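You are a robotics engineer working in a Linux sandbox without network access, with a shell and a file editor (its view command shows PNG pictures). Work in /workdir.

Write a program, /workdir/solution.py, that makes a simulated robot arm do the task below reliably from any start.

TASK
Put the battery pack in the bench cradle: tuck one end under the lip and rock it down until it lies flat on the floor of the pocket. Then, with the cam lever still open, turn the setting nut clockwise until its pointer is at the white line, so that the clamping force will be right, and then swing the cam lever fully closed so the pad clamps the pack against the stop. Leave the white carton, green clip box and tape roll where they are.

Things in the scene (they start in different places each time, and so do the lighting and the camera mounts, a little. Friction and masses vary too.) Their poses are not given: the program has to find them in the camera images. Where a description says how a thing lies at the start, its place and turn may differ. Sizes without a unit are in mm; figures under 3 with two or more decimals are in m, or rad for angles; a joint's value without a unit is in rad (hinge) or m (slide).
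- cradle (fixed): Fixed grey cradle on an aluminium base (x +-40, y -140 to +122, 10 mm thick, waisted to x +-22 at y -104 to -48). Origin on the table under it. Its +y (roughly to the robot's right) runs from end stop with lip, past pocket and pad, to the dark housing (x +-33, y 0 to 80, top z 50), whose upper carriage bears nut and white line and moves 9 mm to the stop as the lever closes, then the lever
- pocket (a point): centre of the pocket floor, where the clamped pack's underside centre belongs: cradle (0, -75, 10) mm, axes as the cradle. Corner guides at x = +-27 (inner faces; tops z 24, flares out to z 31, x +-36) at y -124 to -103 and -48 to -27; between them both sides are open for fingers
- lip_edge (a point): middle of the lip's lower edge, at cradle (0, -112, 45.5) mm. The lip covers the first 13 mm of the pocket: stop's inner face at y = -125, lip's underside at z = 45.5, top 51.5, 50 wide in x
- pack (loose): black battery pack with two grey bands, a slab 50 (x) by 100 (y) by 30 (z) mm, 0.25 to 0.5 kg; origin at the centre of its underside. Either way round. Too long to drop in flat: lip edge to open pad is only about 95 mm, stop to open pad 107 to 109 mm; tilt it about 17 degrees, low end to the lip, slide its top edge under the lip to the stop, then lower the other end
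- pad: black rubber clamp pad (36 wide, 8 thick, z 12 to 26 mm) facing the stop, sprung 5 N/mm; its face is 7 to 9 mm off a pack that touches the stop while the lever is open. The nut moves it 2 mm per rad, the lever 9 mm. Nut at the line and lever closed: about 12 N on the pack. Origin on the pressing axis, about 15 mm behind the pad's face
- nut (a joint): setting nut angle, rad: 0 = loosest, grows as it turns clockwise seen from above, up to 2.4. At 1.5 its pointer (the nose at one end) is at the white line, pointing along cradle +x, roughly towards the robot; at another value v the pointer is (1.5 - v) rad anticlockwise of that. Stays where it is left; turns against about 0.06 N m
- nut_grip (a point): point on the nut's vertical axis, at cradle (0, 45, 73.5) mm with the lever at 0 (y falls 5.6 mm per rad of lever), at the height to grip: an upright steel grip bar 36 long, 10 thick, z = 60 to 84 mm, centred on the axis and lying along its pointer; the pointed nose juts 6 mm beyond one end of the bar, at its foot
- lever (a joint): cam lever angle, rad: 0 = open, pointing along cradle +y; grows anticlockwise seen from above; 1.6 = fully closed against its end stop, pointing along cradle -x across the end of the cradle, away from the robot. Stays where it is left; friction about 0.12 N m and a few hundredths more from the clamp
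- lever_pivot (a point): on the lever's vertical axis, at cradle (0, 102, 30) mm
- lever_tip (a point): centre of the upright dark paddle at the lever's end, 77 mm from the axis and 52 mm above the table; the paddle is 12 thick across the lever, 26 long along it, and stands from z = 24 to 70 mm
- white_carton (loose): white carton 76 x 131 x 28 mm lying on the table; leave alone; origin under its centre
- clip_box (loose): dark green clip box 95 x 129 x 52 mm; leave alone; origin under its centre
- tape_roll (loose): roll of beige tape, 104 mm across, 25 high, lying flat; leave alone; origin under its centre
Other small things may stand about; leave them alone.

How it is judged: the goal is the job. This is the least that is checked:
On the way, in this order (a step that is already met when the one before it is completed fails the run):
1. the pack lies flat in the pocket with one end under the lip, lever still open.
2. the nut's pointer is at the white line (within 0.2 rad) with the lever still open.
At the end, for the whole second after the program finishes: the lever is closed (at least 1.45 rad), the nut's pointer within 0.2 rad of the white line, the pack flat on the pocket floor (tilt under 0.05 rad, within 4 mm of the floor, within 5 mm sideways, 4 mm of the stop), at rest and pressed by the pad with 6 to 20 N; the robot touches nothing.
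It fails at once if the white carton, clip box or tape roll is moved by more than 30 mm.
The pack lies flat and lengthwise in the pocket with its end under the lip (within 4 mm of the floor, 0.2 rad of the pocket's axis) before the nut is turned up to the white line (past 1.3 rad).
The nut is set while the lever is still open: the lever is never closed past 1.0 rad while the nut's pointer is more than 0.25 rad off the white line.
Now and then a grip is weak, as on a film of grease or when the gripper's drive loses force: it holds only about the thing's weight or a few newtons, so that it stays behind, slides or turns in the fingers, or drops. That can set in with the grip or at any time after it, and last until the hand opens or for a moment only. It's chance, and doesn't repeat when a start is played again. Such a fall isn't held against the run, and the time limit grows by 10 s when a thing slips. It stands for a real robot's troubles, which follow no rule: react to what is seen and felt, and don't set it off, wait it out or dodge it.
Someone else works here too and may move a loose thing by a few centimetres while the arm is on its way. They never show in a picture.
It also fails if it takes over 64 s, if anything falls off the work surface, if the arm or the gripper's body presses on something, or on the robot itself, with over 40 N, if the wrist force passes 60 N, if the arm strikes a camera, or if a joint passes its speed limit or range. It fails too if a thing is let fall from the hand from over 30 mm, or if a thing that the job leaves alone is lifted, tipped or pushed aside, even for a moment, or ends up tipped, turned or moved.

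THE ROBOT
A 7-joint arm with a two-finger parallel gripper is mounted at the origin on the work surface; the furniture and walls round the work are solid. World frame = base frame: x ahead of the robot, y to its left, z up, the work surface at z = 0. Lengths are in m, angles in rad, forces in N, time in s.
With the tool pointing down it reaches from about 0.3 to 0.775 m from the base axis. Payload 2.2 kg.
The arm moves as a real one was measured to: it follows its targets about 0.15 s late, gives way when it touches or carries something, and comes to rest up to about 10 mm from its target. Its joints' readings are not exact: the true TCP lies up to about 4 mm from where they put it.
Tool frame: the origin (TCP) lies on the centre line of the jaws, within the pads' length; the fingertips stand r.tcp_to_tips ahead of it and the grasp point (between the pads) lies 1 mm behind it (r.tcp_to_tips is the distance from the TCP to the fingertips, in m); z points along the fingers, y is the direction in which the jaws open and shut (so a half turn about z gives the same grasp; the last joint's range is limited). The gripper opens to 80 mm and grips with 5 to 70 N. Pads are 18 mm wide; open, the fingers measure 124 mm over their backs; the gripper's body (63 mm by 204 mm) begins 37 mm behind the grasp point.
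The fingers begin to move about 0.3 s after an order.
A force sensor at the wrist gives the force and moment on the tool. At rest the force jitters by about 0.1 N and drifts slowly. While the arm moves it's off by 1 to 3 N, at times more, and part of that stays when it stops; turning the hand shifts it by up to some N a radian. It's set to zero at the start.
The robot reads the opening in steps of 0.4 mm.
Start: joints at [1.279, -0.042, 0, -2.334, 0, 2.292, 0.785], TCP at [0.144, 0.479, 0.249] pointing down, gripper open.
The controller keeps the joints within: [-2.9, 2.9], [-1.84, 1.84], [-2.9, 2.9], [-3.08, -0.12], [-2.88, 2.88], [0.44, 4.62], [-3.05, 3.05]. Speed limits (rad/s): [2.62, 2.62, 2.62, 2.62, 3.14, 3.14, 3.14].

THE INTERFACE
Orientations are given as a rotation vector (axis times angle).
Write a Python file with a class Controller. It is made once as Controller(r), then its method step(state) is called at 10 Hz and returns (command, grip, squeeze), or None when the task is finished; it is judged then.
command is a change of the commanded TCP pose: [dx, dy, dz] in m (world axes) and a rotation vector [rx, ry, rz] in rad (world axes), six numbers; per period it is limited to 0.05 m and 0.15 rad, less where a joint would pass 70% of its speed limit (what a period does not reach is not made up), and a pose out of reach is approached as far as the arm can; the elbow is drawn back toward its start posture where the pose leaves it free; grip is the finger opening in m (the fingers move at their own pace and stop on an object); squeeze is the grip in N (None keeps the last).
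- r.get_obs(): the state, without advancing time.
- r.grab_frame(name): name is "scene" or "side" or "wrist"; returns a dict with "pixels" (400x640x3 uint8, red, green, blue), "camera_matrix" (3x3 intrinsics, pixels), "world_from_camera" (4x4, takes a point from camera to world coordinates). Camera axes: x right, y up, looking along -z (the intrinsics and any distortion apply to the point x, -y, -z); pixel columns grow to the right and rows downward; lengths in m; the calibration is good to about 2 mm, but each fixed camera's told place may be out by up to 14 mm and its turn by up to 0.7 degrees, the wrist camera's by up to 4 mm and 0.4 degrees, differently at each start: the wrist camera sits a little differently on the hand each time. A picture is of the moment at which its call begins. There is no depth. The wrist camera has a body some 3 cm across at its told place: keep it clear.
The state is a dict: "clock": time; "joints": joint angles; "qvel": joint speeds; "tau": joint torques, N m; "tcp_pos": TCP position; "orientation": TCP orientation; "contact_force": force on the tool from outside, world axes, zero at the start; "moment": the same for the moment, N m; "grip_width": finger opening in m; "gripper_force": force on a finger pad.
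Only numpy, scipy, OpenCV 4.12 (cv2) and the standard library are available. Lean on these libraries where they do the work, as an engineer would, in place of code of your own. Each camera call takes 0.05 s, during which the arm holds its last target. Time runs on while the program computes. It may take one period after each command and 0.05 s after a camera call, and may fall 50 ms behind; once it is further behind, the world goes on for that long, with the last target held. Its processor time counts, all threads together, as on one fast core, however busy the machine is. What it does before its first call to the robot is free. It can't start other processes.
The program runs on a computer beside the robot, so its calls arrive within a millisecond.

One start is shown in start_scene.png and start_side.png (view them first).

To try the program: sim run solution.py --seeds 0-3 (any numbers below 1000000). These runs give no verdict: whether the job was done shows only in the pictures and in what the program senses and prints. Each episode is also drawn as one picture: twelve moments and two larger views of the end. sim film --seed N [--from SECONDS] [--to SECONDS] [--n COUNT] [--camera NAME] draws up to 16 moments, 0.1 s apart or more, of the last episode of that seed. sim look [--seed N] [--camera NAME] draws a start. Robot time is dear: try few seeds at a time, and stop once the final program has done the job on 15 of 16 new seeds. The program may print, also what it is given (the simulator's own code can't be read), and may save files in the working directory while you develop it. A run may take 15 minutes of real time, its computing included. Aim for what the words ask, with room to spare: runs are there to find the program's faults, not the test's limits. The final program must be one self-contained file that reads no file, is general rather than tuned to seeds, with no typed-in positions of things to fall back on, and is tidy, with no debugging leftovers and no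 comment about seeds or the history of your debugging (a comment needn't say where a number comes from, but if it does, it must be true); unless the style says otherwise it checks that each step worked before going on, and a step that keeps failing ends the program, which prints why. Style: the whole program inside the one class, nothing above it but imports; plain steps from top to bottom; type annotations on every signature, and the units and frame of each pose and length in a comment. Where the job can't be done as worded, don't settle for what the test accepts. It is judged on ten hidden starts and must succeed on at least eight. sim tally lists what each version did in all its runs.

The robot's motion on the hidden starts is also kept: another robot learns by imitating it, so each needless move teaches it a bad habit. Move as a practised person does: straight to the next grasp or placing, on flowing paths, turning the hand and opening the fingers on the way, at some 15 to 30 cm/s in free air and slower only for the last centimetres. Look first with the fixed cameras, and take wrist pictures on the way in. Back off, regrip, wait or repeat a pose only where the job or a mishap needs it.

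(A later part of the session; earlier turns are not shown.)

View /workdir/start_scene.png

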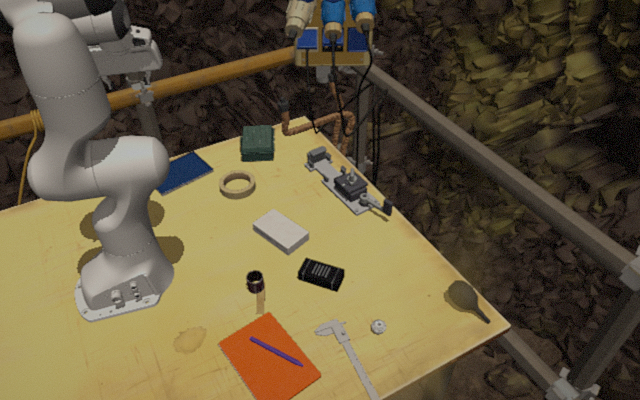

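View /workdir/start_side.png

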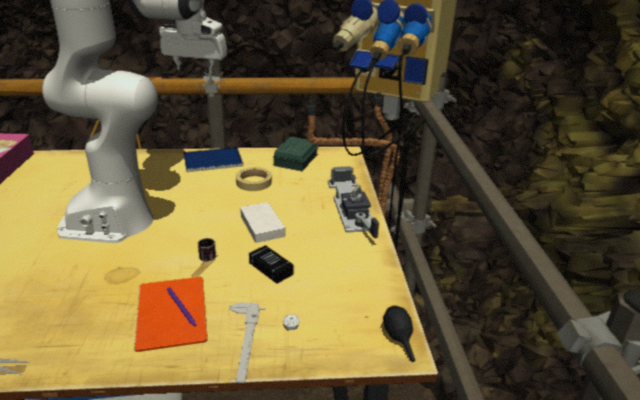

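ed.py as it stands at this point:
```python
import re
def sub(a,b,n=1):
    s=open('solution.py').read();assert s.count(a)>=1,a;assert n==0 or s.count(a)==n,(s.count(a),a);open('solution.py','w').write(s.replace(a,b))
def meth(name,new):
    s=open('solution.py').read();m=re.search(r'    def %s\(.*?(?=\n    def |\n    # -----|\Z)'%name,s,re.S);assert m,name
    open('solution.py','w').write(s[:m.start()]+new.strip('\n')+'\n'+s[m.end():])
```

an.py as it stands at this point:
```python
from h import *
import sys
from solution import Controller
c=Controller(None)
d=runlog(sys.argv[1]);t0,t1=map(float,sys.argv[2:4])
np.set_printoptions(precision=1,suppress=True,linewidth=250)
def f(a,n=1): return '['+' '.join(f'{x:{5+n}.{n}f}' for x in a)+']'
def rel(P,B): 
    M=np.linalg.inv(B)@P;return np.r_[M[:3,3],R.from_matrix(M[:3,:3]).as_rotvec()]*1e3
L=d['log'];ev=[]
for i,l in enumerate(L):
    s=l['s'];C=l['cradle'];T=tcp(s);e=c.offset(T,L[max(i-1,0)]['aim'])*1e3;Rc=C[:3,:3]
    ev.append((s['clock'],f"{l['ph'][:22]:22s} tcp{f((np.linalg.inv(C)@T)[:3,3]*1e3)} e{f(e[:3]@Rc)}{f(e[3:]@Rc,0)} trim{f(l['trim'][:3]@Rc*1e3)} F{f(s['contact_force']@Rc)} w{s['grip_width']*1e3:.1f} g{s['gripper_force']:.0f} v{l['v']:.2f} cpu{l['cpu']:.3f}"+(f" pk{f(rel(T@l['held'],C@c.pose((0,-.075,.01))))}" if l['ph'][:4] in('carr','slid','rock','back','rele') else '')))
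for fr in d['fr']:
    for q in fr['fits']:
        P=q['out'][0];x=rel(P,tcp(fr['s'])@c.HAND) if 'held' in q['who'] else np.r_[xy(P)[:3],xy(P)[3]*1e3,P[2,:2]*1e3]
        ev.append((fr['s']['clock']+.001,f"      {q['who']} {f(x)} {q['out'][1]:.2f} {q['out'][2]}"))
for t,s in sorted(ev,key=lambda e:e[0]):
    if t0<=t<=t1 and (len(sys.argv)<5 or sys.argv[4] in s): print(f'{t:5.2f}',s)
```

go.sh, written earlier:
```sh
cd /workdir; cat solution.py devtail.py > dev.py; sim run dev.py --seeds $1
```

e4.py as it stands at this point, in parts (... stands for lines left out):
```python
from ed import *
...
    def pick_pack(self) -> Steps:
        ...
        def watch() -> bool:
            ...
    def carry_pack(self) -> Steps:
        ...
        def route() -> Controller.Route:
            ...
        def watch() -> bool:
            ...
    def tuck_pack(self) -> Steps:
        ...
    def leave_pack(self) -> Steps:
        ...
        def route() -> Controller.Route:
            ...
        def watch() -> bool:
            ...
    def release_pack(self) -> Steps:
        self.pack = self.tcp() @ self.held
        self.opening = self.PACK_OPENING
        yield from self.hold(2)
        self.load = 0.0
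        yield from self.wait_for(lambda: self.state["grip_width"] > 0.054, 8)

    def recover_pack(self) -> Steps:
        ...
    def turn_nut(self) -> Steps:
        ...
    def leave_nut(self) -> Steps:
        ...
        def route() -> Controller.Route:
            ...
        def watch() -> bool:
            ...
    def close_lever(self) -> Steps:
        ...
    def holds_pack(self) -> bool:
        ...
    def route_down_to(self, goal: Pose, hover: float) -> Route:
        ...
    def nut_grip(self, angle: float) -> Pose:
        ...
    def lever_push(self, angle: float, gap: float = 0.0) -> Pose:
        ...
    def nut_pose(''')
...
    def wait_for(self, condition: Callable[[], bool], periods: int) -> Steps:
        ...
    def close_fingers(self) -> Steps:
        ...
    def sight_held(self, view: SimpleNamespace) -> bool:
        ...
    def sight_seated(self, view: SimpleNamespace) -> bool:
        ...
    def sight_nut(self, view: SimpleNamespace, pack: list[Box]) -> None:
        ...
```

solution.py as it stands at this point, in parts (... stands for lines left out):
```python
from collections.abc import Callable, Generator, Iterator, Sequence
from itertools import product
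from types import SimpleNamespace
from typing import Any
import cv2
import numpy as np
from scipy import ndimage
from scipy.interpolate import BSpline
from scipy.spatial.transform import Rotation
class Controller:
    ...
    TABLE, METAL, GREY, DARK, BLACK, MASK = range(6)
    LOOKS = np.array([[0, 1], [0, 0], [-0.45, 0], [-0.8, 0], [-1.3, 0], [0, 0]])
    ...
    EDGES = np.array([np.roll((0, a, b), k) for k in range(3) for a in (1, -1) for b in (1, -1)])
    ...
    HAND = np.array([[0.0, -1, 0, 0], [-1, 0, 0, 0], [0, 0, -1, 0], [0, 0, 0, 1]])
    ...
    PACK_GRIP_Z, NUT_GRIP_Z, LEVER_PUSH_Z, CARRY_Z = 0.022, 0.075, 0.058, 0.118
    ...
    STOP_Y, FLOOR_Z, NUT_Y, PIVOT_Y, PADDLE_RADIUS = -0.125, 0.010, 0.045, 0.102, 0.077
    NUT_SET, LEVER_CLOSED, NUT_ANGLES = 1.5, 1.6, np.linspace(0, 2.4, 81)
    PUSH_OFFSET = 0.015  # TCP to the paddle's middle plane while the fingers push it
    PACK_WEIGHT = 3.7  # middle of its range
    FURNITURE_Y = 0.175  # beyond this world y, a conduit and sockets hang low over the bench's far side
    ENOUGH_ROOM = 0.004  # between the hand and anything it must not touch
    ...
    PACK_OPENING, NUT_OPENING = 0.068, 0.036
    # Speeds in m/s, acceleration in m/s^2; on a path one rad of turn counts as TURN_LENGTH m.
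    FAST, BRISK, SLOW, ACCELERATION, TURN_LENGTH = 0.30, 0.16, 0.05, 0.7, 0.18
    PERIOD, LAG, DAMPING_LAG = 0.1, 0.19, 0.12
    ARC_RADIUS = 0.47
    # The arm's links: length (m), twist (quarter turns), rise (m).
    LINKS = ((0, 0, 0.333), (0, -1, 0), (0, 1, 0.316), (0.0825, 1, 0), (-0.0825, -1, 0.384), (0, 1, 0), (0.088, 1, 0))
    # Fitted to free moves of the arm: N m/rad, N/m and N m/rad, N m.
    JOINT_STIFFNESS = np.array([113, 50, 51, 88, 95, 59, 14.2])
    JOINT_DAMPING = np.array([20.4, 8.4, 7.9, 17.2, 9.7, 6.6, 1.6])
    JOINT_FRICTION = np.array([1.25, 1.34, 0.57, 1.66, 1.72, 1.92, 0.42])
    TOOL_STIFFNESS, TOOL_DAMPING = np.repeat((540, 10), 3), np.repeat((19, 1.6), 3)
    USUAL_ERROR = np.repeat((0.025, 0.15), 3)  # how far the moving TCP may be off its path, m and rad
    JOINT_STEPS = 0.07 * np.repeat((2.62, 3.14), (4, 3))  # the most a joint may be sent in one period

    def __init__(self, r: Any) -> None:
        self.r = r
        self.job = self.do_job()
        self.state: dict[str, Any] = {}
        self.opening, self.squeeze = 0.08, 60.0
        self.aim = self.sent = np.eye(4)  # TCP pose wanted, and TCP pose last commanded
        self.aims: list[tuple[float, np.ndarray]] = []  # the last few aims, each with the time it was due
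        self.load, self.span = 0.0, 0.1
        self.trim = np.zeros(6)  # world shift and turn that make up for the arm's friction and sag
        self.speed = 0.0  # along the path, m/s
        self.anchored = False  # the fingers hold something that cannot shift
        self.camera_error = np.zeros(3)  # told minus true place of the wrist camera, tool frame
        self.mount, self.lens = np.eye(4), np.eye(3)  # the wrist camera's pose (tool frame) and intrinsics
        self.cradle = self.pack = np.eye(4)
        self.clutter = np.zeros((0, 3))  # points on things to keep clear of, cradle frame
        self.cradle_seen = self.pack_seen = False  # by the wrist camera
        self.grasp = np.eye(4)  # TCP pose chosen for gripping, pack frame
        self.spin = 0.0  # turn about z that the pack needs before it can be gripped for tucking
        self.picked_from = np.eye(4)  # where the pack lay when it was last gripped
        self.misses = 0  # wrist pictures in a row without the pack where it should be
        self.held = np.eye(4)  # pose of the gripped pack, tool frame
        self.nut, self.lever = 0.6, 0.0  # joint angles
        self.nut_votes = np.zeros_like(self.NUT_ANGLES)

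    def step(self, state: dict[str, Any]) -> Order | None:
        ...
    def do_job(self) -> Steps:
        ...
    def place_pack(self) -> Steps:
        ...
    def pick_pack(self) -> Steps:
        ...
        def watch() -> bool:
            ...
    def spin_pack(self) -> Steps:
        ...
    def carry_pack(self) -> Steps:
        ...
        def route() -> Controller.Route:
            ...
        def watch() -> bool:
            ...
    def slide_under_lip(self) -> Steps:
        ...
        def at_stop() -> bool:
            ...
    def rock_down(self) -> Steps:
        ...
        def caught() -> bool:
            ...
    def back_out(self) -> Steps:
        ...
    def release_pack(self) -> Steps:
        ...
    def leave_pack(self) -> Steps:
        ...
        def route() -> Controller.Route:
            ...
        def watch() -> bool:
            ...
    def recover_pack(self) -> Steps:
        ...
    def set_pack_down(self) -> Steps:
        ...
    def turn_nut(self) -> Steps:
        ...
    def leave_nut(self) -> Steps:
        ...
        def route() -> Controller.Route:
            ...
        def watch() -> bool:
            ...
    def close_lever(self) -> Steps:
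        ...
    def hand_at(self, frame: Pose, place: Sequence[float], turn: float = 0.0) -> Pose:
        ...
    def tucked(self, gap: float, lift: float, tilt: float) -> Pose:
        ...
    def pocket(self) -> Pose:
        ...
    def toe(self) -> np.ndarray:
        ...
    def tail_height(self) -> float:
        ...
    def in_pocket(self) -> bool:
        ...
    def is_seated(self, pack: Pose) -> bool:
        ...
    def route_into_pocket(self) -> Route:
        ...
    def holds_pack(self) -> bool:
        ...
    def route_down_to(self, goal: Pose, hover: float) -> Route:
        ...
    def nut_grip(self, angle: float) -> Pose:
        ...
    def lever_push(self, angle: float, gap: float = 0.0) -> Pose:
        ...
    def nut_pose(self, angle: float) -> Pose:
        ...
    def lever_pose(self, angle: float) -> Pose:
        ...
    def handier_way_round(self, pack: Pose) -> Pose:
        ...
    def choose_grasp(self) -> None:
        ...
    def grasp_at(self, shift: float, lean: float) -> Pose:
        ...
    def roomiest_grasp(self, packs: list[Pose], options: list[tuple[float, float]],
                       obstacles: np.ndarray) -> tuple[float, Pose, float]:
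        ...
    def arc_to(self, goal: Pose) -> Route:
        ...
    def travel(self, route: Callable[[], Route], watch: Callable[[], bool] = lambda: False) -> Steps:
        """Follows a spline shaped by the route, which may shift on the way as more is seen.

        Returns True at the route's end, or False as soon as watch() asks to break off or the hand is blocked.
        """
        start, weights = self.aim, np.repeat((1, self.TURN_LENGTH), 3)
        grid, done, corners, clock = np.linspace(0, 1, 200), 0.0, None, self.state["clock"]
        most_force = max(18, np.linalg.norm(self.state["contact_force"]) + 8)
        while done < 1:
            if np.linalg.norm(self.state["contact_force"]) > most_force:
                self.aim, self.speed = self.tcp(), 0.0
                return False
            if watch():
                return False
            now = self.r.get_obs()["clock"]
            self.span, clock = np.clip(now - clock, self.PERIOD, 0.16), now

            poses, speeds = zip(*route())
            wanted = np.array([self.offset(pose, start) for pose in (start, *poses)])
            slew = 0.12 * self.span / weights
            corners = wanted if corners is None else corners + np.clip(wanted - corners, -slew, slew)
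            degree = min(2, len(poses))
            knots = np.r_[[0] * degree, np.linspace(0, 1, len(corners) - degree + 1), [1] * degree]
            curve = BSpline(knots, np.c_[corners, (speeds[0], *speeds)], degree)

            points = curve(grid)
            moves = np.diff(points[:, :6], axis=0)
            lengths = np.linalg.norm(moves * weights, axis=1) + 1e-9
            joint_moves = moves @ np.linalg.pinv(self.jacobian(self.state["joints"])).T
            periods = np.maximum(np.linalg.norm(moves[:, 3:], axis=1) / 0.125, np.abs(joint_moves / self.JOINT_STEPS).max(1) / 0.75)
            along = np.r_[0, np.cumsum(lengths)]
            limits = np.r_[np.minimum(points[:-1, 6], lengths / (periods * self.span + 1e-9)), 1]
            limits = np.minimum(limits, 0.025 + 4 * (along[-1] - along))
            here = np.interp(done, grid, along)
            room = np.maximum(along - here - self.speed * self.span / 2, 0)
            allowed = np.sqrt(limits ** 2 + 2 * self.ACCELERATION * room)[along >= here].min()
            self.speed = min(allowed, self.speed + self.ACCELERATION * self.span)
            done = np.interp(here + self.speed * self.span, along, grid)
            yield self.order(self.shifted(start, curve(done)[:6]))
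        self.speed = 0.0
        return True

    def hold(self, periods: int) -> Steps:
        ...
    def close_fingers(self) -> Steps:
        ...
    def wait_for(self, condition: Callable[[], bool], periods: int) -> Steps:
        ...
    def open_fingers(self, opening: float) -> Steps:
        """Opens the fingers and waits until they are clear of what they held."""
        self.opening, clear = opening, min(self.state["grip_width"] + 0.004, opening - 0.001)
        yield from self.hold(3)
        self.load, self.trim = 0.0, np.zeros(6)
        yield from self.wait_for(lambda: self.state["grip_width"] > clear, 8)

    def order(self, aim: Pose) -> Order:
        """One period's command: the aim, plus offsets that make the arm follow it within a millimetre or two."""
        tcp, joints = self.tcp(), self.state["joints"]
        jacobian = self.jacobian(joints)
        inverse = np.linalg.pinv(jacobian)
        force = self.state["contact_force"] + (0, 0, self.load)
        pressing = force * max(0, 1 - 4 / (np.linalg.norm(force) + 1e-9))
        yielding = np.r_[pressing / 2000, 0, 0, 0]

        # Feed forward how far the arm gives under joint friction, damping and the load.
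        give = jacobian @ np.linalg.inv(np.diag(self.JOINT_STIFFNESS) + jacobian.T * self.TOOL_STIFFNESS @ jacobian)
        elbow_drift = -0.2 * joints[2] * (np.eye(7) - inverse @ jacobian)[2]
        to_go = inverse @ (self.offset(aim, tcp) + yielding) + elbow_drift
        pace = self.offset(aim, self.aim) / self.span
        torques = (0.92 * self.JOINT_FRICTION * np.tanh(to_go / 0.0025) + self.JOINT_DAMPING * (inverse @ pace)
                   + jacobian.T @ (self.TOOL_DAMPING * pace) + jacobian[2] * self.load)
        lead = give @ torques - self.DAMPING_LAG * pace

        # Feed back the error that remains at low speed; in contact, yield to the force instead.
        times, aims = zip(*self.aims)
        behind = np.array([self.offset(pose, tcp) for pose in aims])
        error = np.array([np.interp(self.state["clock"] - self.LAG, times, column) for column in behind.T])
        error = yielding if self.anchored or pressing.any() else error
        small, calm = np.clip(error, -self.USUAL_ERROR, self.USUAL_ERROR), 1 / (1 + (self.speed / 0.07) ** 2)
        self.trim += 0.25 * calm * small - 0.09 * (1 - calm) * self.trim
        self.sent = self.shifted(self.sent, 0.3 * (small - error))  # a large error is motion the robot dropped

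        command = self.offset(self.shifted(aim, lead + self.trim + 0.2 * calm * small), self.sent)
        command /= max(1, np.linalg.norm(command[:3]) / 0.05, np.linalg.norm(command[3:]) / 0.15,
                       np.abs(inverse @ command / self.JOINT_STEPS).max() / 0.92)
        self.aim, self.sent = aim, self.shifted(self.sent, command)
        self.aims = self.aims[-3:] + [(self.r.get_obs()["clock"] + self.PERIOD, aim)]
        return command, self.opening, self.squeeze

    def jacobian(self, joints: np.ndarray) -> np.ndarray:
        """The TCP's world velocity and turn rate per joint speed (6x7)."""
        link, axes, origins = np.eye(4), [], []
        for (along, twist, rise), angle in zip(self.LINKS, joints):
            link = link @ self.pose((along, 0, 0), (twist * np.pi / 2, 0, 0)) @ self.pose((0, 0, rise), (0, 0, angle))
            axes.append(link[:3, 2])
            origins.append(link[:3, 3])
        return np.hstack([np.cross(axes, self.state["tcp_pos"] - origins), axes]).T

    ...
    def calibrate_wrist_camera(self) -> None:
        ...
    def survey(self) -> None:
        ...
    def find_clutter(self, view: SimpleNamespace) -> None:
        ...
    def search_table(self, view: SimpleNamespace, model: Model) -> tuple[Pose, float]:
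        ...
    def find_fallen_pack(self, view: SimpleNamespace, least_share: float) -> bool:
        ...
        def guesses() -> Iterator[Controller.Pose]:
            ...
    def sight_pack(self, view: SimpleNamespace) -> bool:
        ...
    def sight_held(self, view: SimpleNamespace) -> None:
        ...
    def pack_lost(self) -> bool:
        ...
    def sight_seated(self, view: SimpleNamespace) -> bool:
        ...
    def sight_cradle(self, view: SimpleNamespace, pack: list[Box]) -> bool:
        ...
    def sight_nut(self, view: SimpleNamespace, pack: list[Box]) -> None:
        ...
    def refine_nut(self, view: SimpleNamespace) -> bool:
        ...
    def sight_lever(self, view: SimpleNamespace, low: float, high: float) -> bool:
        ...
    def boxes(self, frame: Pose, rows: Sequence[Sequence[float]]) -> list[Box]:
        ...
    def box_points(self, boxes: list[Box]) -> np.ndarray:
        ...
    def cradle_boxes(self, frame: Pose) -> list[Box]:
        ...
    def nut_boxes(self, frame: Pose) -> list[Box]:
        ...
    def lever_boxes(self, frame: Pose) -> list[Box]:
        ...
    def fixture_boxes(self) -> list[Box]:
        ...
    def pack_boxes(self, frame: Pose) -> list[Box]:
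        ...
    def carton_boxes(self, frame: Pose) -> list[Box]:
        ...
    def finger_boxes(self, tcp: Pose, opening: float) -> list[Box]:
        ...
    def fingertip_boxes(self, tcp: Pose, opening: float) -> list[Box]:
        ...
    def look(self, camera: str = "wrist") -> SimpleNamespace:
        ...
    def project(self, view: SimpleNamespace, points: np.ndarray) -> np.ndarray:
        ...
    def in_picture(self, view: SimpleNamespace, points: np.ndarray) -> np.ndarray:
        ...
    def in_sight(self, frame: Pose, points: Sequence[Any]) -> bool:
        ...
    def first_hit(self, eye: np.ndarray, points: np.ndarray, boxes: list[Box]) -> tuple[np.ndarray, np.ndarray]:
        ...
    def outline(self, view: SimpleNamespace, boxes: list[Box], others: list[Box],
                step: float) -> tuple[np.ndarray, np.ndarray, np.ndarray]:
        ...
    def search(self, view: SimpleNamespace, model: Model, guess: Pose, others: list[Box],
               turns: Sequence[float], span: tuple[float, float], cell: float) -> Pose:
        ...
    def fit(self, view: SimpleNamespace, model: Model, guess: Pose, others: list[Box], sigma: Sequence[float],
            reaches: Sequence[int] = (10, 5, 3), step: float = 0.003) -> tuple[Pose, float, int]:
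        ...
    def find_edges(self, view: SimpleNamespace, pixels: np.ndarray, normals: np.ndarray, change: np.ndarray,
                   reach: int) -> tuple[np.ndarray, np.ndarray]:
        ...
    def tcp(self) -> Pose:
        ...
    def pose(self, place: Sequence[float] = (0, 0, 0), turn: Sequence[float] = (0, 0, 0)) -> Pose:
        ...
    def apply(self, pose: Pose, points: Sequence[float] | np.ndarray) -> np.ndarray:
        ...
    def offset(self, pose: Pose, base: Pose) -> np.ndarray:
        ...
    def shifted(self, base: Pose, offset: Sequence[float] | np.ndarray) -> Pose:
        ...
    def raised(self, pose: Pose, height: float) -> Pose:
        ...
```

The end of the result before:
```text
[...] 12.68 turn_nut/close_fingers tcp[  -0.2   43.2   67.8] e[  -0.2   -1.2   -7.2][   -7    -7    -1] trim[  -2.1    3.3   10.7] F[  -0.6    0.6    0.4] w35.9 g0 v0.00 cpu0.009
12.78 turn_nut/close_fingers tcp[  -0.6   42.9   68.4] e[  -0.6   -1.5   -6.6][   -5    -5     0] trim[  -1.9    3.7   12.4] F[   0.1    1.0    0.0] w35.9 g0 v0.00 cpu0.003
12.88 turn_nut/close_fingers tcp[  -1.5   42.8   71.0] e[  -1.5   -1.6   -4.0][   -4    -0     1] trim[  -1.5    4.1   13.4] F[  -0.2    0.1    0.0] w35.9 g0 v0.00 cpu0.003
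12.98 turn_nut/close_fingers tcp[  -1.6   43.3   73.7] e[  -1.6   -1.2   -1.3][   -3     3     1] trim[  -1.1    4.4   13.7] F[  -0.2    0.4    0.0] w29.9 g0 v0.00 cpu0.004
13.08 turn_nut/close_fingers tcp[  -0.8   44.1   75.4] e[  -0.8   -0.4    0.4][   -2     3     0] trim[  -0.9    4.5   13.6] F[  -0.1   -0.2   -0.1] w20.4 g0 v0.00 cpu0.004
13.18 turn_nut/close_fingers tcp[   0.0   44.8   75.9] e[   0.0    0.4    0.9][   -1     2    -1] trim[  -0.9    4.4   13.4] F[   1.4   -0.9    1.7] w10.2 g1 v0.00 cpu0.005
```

```bash
cd /workdir && cat > e12.py <<'E'
from ed import *
sub("""    JOINT_STEPS = 0.07 * np.repeat((2.62, 3.14), (4, 3))  # the most a joint may be sent in one period
""","""    USUAL_TRIM = np.repeat((0.003, 0.015), 3)  # how far the fitted model may be out, m and rad
    JOINT_STEPS = 0.05 * np.repeat((2.62, 3.14), (4, 3))  # the most a joint is sent in one period: half its speed limit
""")
sub("""        self.speed = 0.0  # along the path, m/s
""","""        self.speed = 0.0  # along the path, m/s
        self.strain = 1.0  # by what factor the last command had to be cut down
""")
sub("slew = 0.12 * self.span / weights","slew = 0.12 * self.span / weights / self.strain ** 3")
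sub("np.abs(joint_moves / self.JOINT_STEPS).max(1) / 0.75)","np.abs(joint_moves / self.JOINT_STEPS).max(1) / 0.85)")
sub("self.speed = min(allowed, self.speed + self.ACCELERATION * self.span)","self.speed = min(allowed, self.speed + self.ACCELERATION * self.span) / self.strain")
sub("""        self.load, self.trim = 0.0, np.zeros(6)
""","""        self.load = 0.0
""")
sub("""        error = yielding if self.anchored or pressing.any() else error
""","""        free = not (self.anchored or pressing.any())
        error = error if free else yielding
""")
sub("""        self.sent = self.shifted(self.sent, 0.3 * (small - error))  # a large error is motion the robot dropped

        command = self.offset(self.shifted(aim, lead + self.trim + 0.2 * calm * small), self.sent)
        command /= max(1, np.linalg.norm(command[:3]) / 0.05, np.linalg.norm(command[3:]) / 0.15,
                       np.abs(inverse @ command / self.JOINT_STEPS).max() / 0.92)
        self.aim, self.sent = aim, self.shifted(self.sent, command)
        self.aims = self.aims[-3:] + [(self.r.get_obs()["clock"] + self.PERIOD, aim)]
""","""
        # An unusual error or trim stands for motion that the robot was sent but dropped.
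        excess = free * 0.3 * (self.trim - np.clip(self.trim, -self.USUAL_TRIM, self.USUAL_TRIM))
        self.trim -= excess
        self.sent = self.shifted(self.sent, 0.3 * (small - error) - excess)

        wanted = self.offset(self.shifted(aim, lead + self.trim + 0.2 * calm * small), self.sent)
        self.strain = max(1, np.linalg.norm(wanted[:3]) / 0.05, np.linalg.norm(wanted[3:]) / 0.15,
                          np.abs(self.joint_moves(wanted) / self.JOINT_STEPS).max())
        command = wanted / self.strain
        self.aim, self.sent = aim, self.shifted(self.sent, command)
        self.aims = self.aims[-3:] + [(self.r.get_obs()["clock"] + self.PERIOD, self.shifted(aim, command - wanted))]
""")
sub("""            joint_moves = moves @ np.linalg.pinv(self.jacobian(self.state["joints"])).T
            periods = np.maximum(np.linalg.norm(moves[:, 3:], axis=1) / 0.125, np.abs(joint_moves / self.JOINT_STEPS).max(1) / 0.85)
""","""            periods = np.maximum(np.linalg.norm(moves[:, 3:], axis=1) / 0.125,
                                 np.abs(self.joint_moves(moves) / self.JOINT_STEPS).max(1) / 0.85)
""")
sub('''    def jacobian(self''','''    def joint_moves(self, moves: np.ndarray) -> np.ndarray:
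        """The joint turns for small TCP moves (world shift and rotation vector), where the arm is about to be."""
        return moves @ np.linalg.pinv(self.jacobian(self.state["joints"] + self.LAG * self.state["qvel"])).T

    def jacobian(self''')
sub("""        return np.hstack([np.cross(axes, self.state["tcp_pos"] - origins), axes]).T""","""        return np.hstack([np.cross(axes, self.apply(link, (0, 0, self.WRIST_TO_TCP)) - origins), axes]).T""")
sub("""    # Fitted to free""","""    WRIST_TO_TCP = 0.211
    # Fitted to free""")
E
python3 e12.py; bash go.sh 23,12 2>&1 | tail -30; python3 an.py 11489 2.4 13.2 tcp | cut -c1-170
```

```text
seed 23: ran (21.75 s)
  peaks (forces smoothed over 0.04 s; joint_speed as a share of its limit): {'wrist_N': 11.06, 'joint_speed': 0.39}; upsets: ['pack was moved 27 mm at 2.5 s']
  printed:
    key 11489 [('pick_pack', 0.0), ('carry_pack', 5.5), ('slide_under_lip', 8.7), ('rock_down', 9.7), ('release_pack', 10.9), ('leave_pack', 11.3), ('turn_nut', 13.6), ('leave_nut', 16.1), ('close_lever', 17.7), ('', 20.4)] nut 1.55 lever 1.61
seed 12: ran (22.7 s)
  peaks (forces smoothed over 0.04 s; joint_speed as a share of its limit): {'wrist_N': 6.64, 'joint_speed': 0.48}
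  printed:
    key 11932 [('pick_pack', 0.0), ('carry_pack', 5.9), ('slide_under_lip', 9.5), ('rock_down', 10.4), ('release_pack', 11.6), ('leave_pack', 12.0), ('turn_nut', 14.6), ('leave_nut', 17.0), ('close_lever', 18.6), ('', 21.4)] nut 1.49 lever 1.58
seed 12 drawn, picture: /workdir/pics/film_60_12.png
seed 23 drawn, picture: /workdir/pics/film_60_23.png
2 run
 2.45 pick_pack/travel       tcp[   0.2   36.5  218.5] e[  17.3  -48.1    6.4][   46   -56    44] trim[  -0.2   -0.5    0.0] F[  -0.6   -0.3   -0.1] w68.0 g0 v0.30 cpu0.0
 2.55 pick_pack/travel       tcp[  -6.3   63.2  214.4] e[  15.5  -48.7    7.0][   49   -65    43] trim[  -0.4   -0.6    0.1] F[  -1.5    1.9   -2.2] w68.0 g0 v0.16 cpu0.1
 2.70 pick_pack/travel       tcp[ -12.6   99.8  207.9] e[  20.8  -27.3    5.1][   31   -52    31] trim[  -0.7   -0.5    0.2] F[   0.1    2.8    0.3] w68.0 g0 v0.14 cpu0.0
 2.85 pick_pack/travel       tcp[ -20.4  120.4  203.6] e[  19.5  -24.4    5.2][   21   -45    30] trim[  -1.3   -0.3    0.2] F[   0.1    0.9    0.7] w68.0 g0 v0.12 cpu0.0
 3.00 pick_pack/travel       tcp[ -32.8  135.9  200.4] e[  10.6  -24.9    6.8][   25   -37    25] trim[  -1.6    0.0    0.1] F[  -0.4    1.7    0.2] w68.0 g0 v0.12 cpu0.0
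 3.15 pick_pack/travel       tcp[ -41.4  151.1  195.3] e[   5.4  -25.0    6.9][   33   -36    25] trim[  -1.5    0.3    0.1] F[   0.5    1.5    0.5] w68.0 g0 v0.12 cpu0.0
 3.30 pick_pack/travel       tcp[ -45.7  169.6  189.5] e[   4.6  -21.8    7.2][   44   -34    20] trim[  -1.4    0.5    0.1] F[   0.5    1.8    0.9] w68.0 g0 v0.12 cpu0.0
 3.45 pick_pack/travel       tcp[ -47.4  186.2  183.6] e[   6.3  -20.1    8.5][   48   -44    22] trim[  -1.4    0.5    0.1] F[   0.3    1.0   -0.6] w68.0 g0 v0.14 cpu0.0
 3.60 pick_pack/travel       tcp[ -50.4  200.9  177.9] e[   7.0  -21.5   13.5][   45   -50    25] trim[  -1.4    0.5    0.1] F[   0.1    2.3    1.1] w68.0 g0 v0.16 cpu0.0
 3.75 pick_pack/travel       tcp[ -53.8  216.0  169.3] e[   6.6  -19.8   21.4][   38   -48    26] trim[  -1.4    0.5   -0.0] F[   1.6    1.7    0.9] w68.0 g0 v0.18 cpu0.0
 3.90 pick_pack/travel       tcp[ -57.0  230.4  155.5] e[   4.2   -8.7   34.1][   18   -29    15] trim[  -1.4    0.6   -0.1] F[   1.3    2.9    0.8] w68.0 g0 v0.18 cpu0.0
 4.05 pick_pack/travel       tcp[ -59.0  238.4  134.0] e[   2.4   -0.6   39.3][    5   -13     8] trim[  -1.4    0.5   -0.4] F[   0.7    2.6    1.8] w68.0 g0 v0.14 cpu0.0
 4.20 pick_pack/travel       tcp[ -59.5  238.7  106.4] e[   2.0   -0.2   32.7][    1   -10     7] trim[  -1.4    0.5   -0.7] F[  -0.4    0.4    0.5] w68.0 g0 v0.12 cpu0.0
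 4.35 pick_pack/travel       tcp[ -59.7  237.2   80.4] e[   1.9   -1.8   24.3][    0   -12    10] trim[  -1.4    0.6   -0.7] F[   0.4    2.0   -0.3] w68.0 g0 v0.10 cpu0.0
 4.50 pick_pack/travel       tcp[ -61.5  236.4   60.9] e[   0.4   -2.4   20.1][   -1    -6    10] trim[  -1.4    0.9   -0.7] F[   0.4    1.4    1.0] w68.0 g0 v0.07 cpu0.0
 4.65 pick_pack/travel       tcp[ -62.3  236.3   45.3] e[  -0.5   -2.5   15.1][    1    -2     8] trim[  -1.3    1.3   -0.7] F[   0.1    0.6    0.2] w68.0 g0 v0.04 cpu0.0
 4.75 pick_pack/travel       tcp[ -62.1  236.5   36.4] e[  -0.2   -2.3   10.6][    2    -2     7] trim[  -1.1    1.5   -0.0] F[   2.2    3.1   10.7] w68.0 g0 v0.03 cpu0.0
 4.85 pick_pack/travel       tcp[ -62.0  238.1   31.0] e[  -0.1   -0.7    8.5][    1     1     3] trim[  -1.0    1.6    0.1] F[   1.9    2.1    4.2] w68.0 g0 v0.03 cpu0.0
 4.95 pick_pack/close_finger tcp[ -60.9  238.8   26.7] e[   0.9    0.1    4.7][    1     1     3] trim[  -1.3    1.5   -0.2] F[   0.6    1.6    1.3] w68.0 g0 v0.00 cpu0.0
 5.05 pick_pack/close_finger tcp[ -60.2  237.7   22.7] e[   1.7   -1.1    0.7][    1    -2     4] trim[  -1.7    1.8   -0.3] F[   0.2    0.6    0.7] w68.0 g0 v0.00 cpu0.0
 5.15 pick_pack/close_finger tcp[ -60.0  237.2   20.5] e[   1.8   -1.6   -1.5][    3    -4     4] trim[  -2.1    2.2    0.1] F[   1.4    1.9    0.7] w68.0 g0 v0.00 cpu0.0
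 5.25 pick_pack/close_finger tcp[ -60.8  237.9   20.2] e[   1.0   -0.8   -1.8][    4    -3    -1] trim[  -2.4    2.4    0.6] F[   1.1    2.0    0.2] w68.0 g0 v0.00 cpu0.0
 5.35 pick_pack/close_finger tcp[ -62.4  239.0   20.5] e[  -0.5    0.2   -1.5][    4    -0    -5] trim[  -2.3    2.4    1.0] F[   1.3    1.5    1.0] w62.0 g0 v0.00 cpu0.0
 5.45 pick_pack/close_finger tcp[ -62.9  239.5   20.4] e[  -1.1    0.8   -1.6][    4     1    -7] trim[  -2.0    2.2    1.4] F[   0.7    1.5    0.8] w52.2 g1 v0.00 cpu0.0
 5.55 carry_pack/travel      tcp[ -62.9  239.4   20.3] e[  -1.0    0.6   -1.7][    1     1    -7] trim[  -1.8    2.0    1.5] F[  -0.1    1.5   -0.7] w49.5 g60 v0.07 cpu0.
 5.70 carry_pack/travel      tcp[ -62.8  239.4   20.4] e[  -0.9    0.6   -8.6][    1     1    -6] trim[  -1.6    1.8    1.5] F[  -0.2    1.0   -2.7] w49.5 g60 v0.16 cpu0.
 5.85 carry_pack/travel      tcp[ -61.6  239.3   22.9] e[   0.3    0.5  -30.3][    3    -3    -4] trim[  -1.5    1.7    1.5] F[   0.0    1.0   -4.2] w49.5 g60 v0.18 cpu0.
 6.00 carry_pack/travel      tcp[ -61.9  240.1   38.5] e[  -0.0    1.3  -41.6][    7    -8    -3] trim[  -1.4    1.5    1.5] F[   0.8    1.6   -2.9] w49.5 g60 v0.22 cpu0.
 6.15 carry_pack/travel      tcp[ -64.0  239.9   67.3] e[  -0.4   14.9  -36.9][  -20    10   -55] trim[  -1.2    1.4    1.5] F[  -0.7    2.1   -1.1] w49.5 g60 v0.22 cpu0.
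 6.30 carry_pack/travel      tcp[ -66.2  234.4   96.3] e[   1.9   33.0  -15.4][  -58    34  -115] trim[  -1.1    1.1    1.4] F[   0.3    2.5   -2.1] w49.5 g60 v0.23 cpu0.
 6.45 carry_pack/travel      tcp[ -68.3  212.8  115.3] e[   2.8   37.0   -1.0][  -76    42  -133] trim[  -1.0    0.9    1.2] F[   0.7    0.4   -0.9] w49.5 g60 v0.20 cpu0.
 6.60 carry_pack/travel      tcp[ -71.3  182.4  120.0] e[   2.7   29.9    2.0][  -72    35  -127] trim[  -0.9    0.9    1.0] F[  -0.4    1.7   -2.6] w49.5 g60 v0.19 cpu0.
 6.75 carry_pack/travel      tcp[ -73.8  156.6  119.4] e[   2.9   25.8    1.3][  -65    31  -120] trim[  -0.8    0.8    0.8] F[  -1.0   -0.3   -3.1] w49.5 g60 v0.20 cpu0.
 6.90 carry_pack/travel      tcp[ -75.2  135.2  119.4] e[   3.6   27.0    1.2][  -64    31  -120] trim[  -0.7    0.8    0.7] F[  -1.0    0.0   -2.7] w49.5 g60 v0.21 cpu0.
 7.05 carry_pack/travel      tcp[ -77.2  115.2  119.8] e[   2.6   31.7    1.7][  -61    38  -128] trim[  -0.7    0.7    0.6] F[  -0.3   -0.5   -3.9] w49.5 g60 v0.24 cpu0.
 7.20 carry_pack/travel      tcp[ -80.0   91.8  120.2] e[  -1.8   37.7    2.1][  -71    45  -139] trim[  -0.6    0.6    0.6] F[   0.4    0.3   -3.9] w49.5 g60 v0.28 cpu0.
 7.35 carry_pack/travel      tcp[ -79.8   64.4  120.6] e[ -10.6   45.0    2.5][  -60    41  -142] trim[  -0.6    0.5    0.5] F[  -1.3    1.8   -4.1] w49.5 g60 v0.25 cpu0.
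 7.50 carry_pack/travel      tcp[ -73.8   31.3  120.1] e[ -26.3   41.0    3.0][    5    28   -90] trim[  -0.5    0.4    0.4] F[  -1.9   -2.3   -4.2] w49.5 g60 v0.21 cpu0.
 7.65 carry_pack/travel      tcp[ -56.1   -1.0  116.7] e[ -33.2   24.6    1.8][   60     8   -23] trim[  -0.4    0.4    0.4] F[  -3.1   -2.7   -4.7] w49.5 g60 v0.17 cpu0.
 7.80 carry_pack/travel      tcp[ -30.7  -22.8  114.5] e[ -25.7   16.4    6.3][   66     0    -6] trim[  -0.3    0.5    0.4] F[   0.9   -1.4   -3.6] w49.5 g60 v0.12 cpu0.
 7.95 carry_pack/travel      tcp[  -9.3  -34.4  111.6] e[  -8.8    7.9   18.6][   14     2    -1] trim[  -0.4    0.3    0.2] F[   1.0   -1.1   -3.4] w49.5 g60 v0.09 cpu0.
 8.10 carry_pack/travel      tcp[   2.1  -40.2  102.2] e[   2.0    2.3   23.3][   -6     3     9] trim[  -0.8    0.2   -0.5] F[   1.1   -0.5   -4.3] w49.5 g60 v0.07 cpu0.
 8.25 carry_pack/travel      tcp[   5.6  -42.3   87.4] e[   5.9    0.2   18.9][   -3     2     4] trim[  -1.7    0.2   -1.2] F[   0.9   -1.3   -3.4] w49.5 g60 v0.05 cpu0.
 8.40 carry_pack/travel      tcp[   3.2  -42.5   72.6] e[   3.4    0.0   11.7][    3    -0     5] trim[  -2.3    0.2   -1.4] F[   0.1   -0.5   -3.7] w49.5 g60 v0.04 cpu0.
 8.55 carry_pack/travel      tcp[  -1.0  -42.6   61.7] e[  -0.9   -0.0    7.0][    5    -2     3] trim[  -2.1    0.2   -1.1] F[   0.5   -0.3   -4.1] w49.5 g60 v0.03 cpu0.
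 8.70 slide_under_lip/wait_f tcp[  -1.9  -42.5   54.0] e[  -1.8    0.1    1.0][    3    -3     1] trim[  -1.6    0.2   -0.5] F[   0.1   -0.1   -4.3] w49.5 g60 v0.00 cpu0.
 8.80 slide_under_lip/travel tcp[  -1.5  -42.6   51.3] e[  -1.4    0.0   -1.7][    2    -4     1] trim[  -1.3    0.2    0.1] F[   0.5    0.3   -4.3] w49.5 g60 v0.04 cpu0.
 8.90 slide_under_lip/travel tcp[  -1.0  -43.2   50.9] e[  -0.8    2.7   -0.9][   12    -3     1] trim[  -1.2    0.3    0.5] F[  -0.2   -0.4   -3.7] w49.5 g60 v0.04 cpu0.
 9.00 slide_under_lip/travel tcp[  -0.4  -44.3   50.9] e[  -0.3    4.7    0.2][   18    -1    -1] trim[  -1.1    0.6    0.8] F[  -0.2    0.0   -4.1] w49.5 g60 v0.04 cpu0.
 9.10 slide_under_lip/travel tcp[  -0.1  -46.0   51.2] e[   0.1    6.1    1.4][   19    -1    -1] trim[  -1.1    0.5    0.9] F[  -0.3    0.4   -2.9] w49.5 g60 v0.04 cpu0.
 9.20 slide_under_lip/travel tcp[   0.2  -48.2   51.3] e[   0.4    6.7    2.3][   19    -1    -0] trim[  -1.1    0.3    0.8] F[   0.1   -0.3   -3.0] w49.5 g60 v0.03 cpu0.
 9.30 slide_under_lip/travel tcp[   0.3  -51.2   50.8] e[   0.5    6.5    2.5][   19    -2     0] trim[  -1.2    0.1    0.5] F[  -0.1    0.4   -2.9] w49.5 g60 v0.03 cpu0.
 9.40 slide_under_lip/travel tcp[   0.3  -54.7   49.7] e[   0.5    5.6    1.9][   19    -2     1] trim[  -1.3   -0.1    0.4] F[  -0.3   -0.0   -3.6] w49.5 g60 v0.03 cpu0.
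 9.50 slide_under_lip/travel tcp[   0.4  -58.0   48.4] e[   0.5    4.6    1.1][   18    -1     1] trim[  -1.4   -0.1    0.3] F[   0.6    0.0   -3.6] w49.5 g60 v0.03 cpu0.
 9.60 slide_under_lip/travel tcp[   0.3  -60.8   47.2] e[   0.5    4.0    0.4][   17    -1     1] trim[  -1.5   -0.0    0.4] F[   0.4   -1.1   -4.2] w49.5 g60 v0.03 cpu0.
 9.70 rock_down/travel       tcp[   0.3  -62.7   46.5] e[   0.5    2.2   -0.3][    9    -2     2] trim[  -1.5   -0.0    0.5] F[   0.7    1.6   -3.0] w49.5 g60 v0.05 cpu0.
 9.80 rock_down/travel       tcp[  -0.0  -62.6   46.4] e[   0.1    2.0    1.2][   30    -3     0] trim[  -1.5   -0.4    0.6] F[   0.1    2.1   -3.5] w49.5 g60 v0.05 cpu0.
 9.90 rock_down/travel       tcp[   0.2  -62.5   46.1] e[   0.3    1.9    2.5][   44    -3    -1] trim[  -1.5   -0.8    0.7] F[   0.5    1.2   -3.3] w49.5 g60 v0.05 cpu0.
10.00 rock_down/travel       tcp[   0.4  -62.4   45.1] e[   0.5    1.8    3.0][   46    -3    -1] trim[  -1.6   -1.1    0.7] F[   0.1    0.9   -3.9] w49.5 g60 v0.05 cpu0.
10.10 rock_down/travel       tcp[   0.3  -62.3   43.4] e[   0.5    1.8    3.0][   47    -3    -0] trim[  -1.6   -1.4    0.7] F[  -0.8    0.4   -3.1] w49.5 g60 v0.05 cpu0.
10.20 rock_down/travel       tcp[   0.1  -62.2   41.5] e[   0.3    1.9    2.7][   50    -3    -1] trim[  -1.6   -1.7    0.7] F[  -0.2   -0.3   -3.0] w49.5 g60 v0.05 cpu0.
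10.30 rock_down/travel       tcp[  -0.1  -62.1   39.5] e[   0.1    2.1    2.2][   53    -4    -2] trim[  -1.5   -2.0    0.8] F[   0.1   -0.0   -3.4] w49.5 g60 v0.05 cpu0.
10.40 rock_down/travel       tcp[  -0.0  -62.2   37.6] e[   0.2    2.1    1.8][   53    -5    -2] trim[  -1.5   -2.3    1.0] F[  -0.2   -0.5   -3.4] w49.5 g60 v0.05 cpu0.
10.50 rock_down/travel       tcp[   0.1  -62.4   35.9] e[   0.2    2.0    1.8][   53    -5    -1] trim[  -1.5   -2.5    1.1] F[   0.2   -0.3   -3.1] w49.5 g60 v0.05 cpu0.
10.60 rock_down/travel       tcp[   0.1  -62.6   34.4] e[   0.3    2.0    1.9][   53    -5    -1] trim[  -1.5   -2.7    1.3] F[  -0.6    0.0   -3.7] w49.5 g60 v0.04 cpu0.
10.70 rock_down/travel       tcp[   0.2  -62.8   32.9] e[   0.4    1.9    1.7][   48    -4    -0] trim[  -1.6   -3.1    1.5] F[   0.2    0.2   -2.8] w49.5 g60 v0.03 cpu0.
10.80 rock_down/wait_for/hol tcp[   0.2  -63.0   31.5] e[   0.3    1.7    0.9][   34    -3     1] trim[  -1.7   -3.4    1.8] F[   0.4    0.0   -4.1] w49.5 g60 v0.00 cpu0.
10.90 release_pack/open_fing tcp[   0.1  -63.3   30.3] e[   0.2    1.5   -0.3][   16    -1     2] trim[  -1.7   -3.4    1.8] F[   0.3    0.6   -3.3] w49.5 g60 v0.00 cpu0.
11.00 release_pack/open_fing tcp[  -0.2  -63.4   29.7] e[  -0.1    1.4   -0.8][    7     1     2] trim[  -1.7   -3.4    1.8] F[   0.6    1.1   -3.5] w49.5 g60 v0.00 cpu0.
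11.10 release_pack/open_fing tcp[  -0.6  -63.5   29.9] e[  -0.5    1.3   -0.6][    6     3     4] trim[  -1.7   -3.4    1.8] F[   1.0    3.7   -3.9] w49.5 g60 v0.00 cpu0.
11.20 release_pack/open_fing tcp[  -0.7  -63.5   30.0] e[  -0.5    1.3   -0.6][    6     4     4] trim[  -1.6   -3.3    1.6] F[   1.0    3.8   -4.0] w49.5 g60 v0.00 cpu0.
11.30 leave_pack/travel      tcp[  -2.2  -65.4   31.3] e[  -2.0   -0.6    0.7][    4     7     6] trim[  -1.3   -3.0    1.5] F[  -0.5   -0.9    1.2] w55.9 g0 v0.07 cpu0.0
11.40 leave_pack/travel      tcp[  -3.1  -67.3   32.4] e[  -2.9   -2.6   -5.2][    1     9     6] trim[  -1.1   -2.7    1.3] F[   0.0   -0.9    0.4] w65.0 g0 v0.14 cpu0.0
11.50 leave_pack/travel      tcp[  -1.6  -67.2   32.3] e[  -1.5   -2.4  -19.2][    1     7     6] trim[  -0.9   -2.4    1.1] F[  -0.5    0.0    0.2] w67.7 g0 v0.17 cpu0.0
11.60 leave_pack/travel      tcp[   0.6  -67.1   36.4] e[   0.7   -2.4  -32.0][   -0     2     4] trim[  -0.9   -2.1    1.1] F[   0.1    1.0   -0.4] w68.0 g0 v0.19 cpu0.0
11.70 leave_pack/travel      tcp[  -0.5  -67.7   49.1] e[  -0.3   -2.9  -38.4][   -6     2    -1] trim[  -0.8   -1.9    1.1] F[   0.2   -1.3   -0.9] w68.0 g0 v0.22 cpu0.0
11.80 leave_pack/travel      tcp[  -3.1  -67.7   68.3] e[  -2.9   -9.1  -38.6][  -42    11    13] trim[  -0.7   -1.7    1.1] F[  -0.4   -0.8    1.5] w68.0 g0 v0.24 cpu0.0
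11.90 leave_pack/travel      tcp[  -4.3  -65.3   89.8] e[  -4.1  -21.9  -26.9][ -107    22    47] trim[  -0.5   -1.5    1.0] F[  -0.5    0.6    0.8] w68.0 g0 v0.15 cpu0.0
12.05 leave_pack/travel      tcp[  -2.1  -56.4  115.9] e[  -2.0  -28.5   -4.8][ -116    25    62] trim[  -0.3   -1.0    0.7] F[   1.1   -1.4    0.3] w68.0 g0 v0.13 cpu0.0
12.20 leave_pack/travel      tcp[   2.9  -41.5  125.6] e[   2.8  -27.7    3.2][ -103    17    62] trim[  -0.5   -0.4    0.4] F[   1.2   -0.0    1.7] w68.0 g0 v0.13 cpu0.0
12.35 leave_pack/travel      tcp[   3.3  -22.5  124.9] e[   3.4  -22.4    1.9][  -93    12    53] trim[  -0.6   -0.1    0.2] F[   0.1    1.2    0.9] w68.0 g0 v0.12 cpu0.0
12.50 leave_pack/travel      tcp[   2.0   -7.7  122.3] e[   2.0  -20.3   -0.8][  -87     9    46] trim[  -0.7    0.2    0.2] F[  -0.8    0.5    0.8] w62.0 g0 v0.12 cpu0.0
12.65 leave_pack/travel      tcp[   0.8    5.1  121.3] e[   0.7  -19.9   -1.1][  -85     9    42] trim[  -0.7    0.5    0.3] F[  -1.0    1.2   -0.0] w47.2 g0 v0.12 cpu0.0
12.80 leave_pack/travel      tcp[  -0.4   17.1  122.0] e[  -0.2  -19.5    0.7][  -84    14    39] trim[  -0.7    0.7    0.3] F[  -0.4    0.4    0.7] w36.7 g0 v0.12 cpu0.0
12.95 leave_pack/travel      tcp[  -0.4   28.4  121.2] e[  -0.4  -16.0   11.2][  -68    14    30] trim[  -0.6    0.9    0.4] F[  -0.5    0.9    0.8] w35.9 g0 v0.13 cpu0.0
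13.10 leave_pack/travel      tcp[   1.4   39.9  116.2] e[   1.4   -4.5   25.4][  -19     7     4] trim[  -0.8    1.3   -0.2] F[   0.7   -0.0   -0.4] w35.9 g0 v0.05 cpu0.0
```

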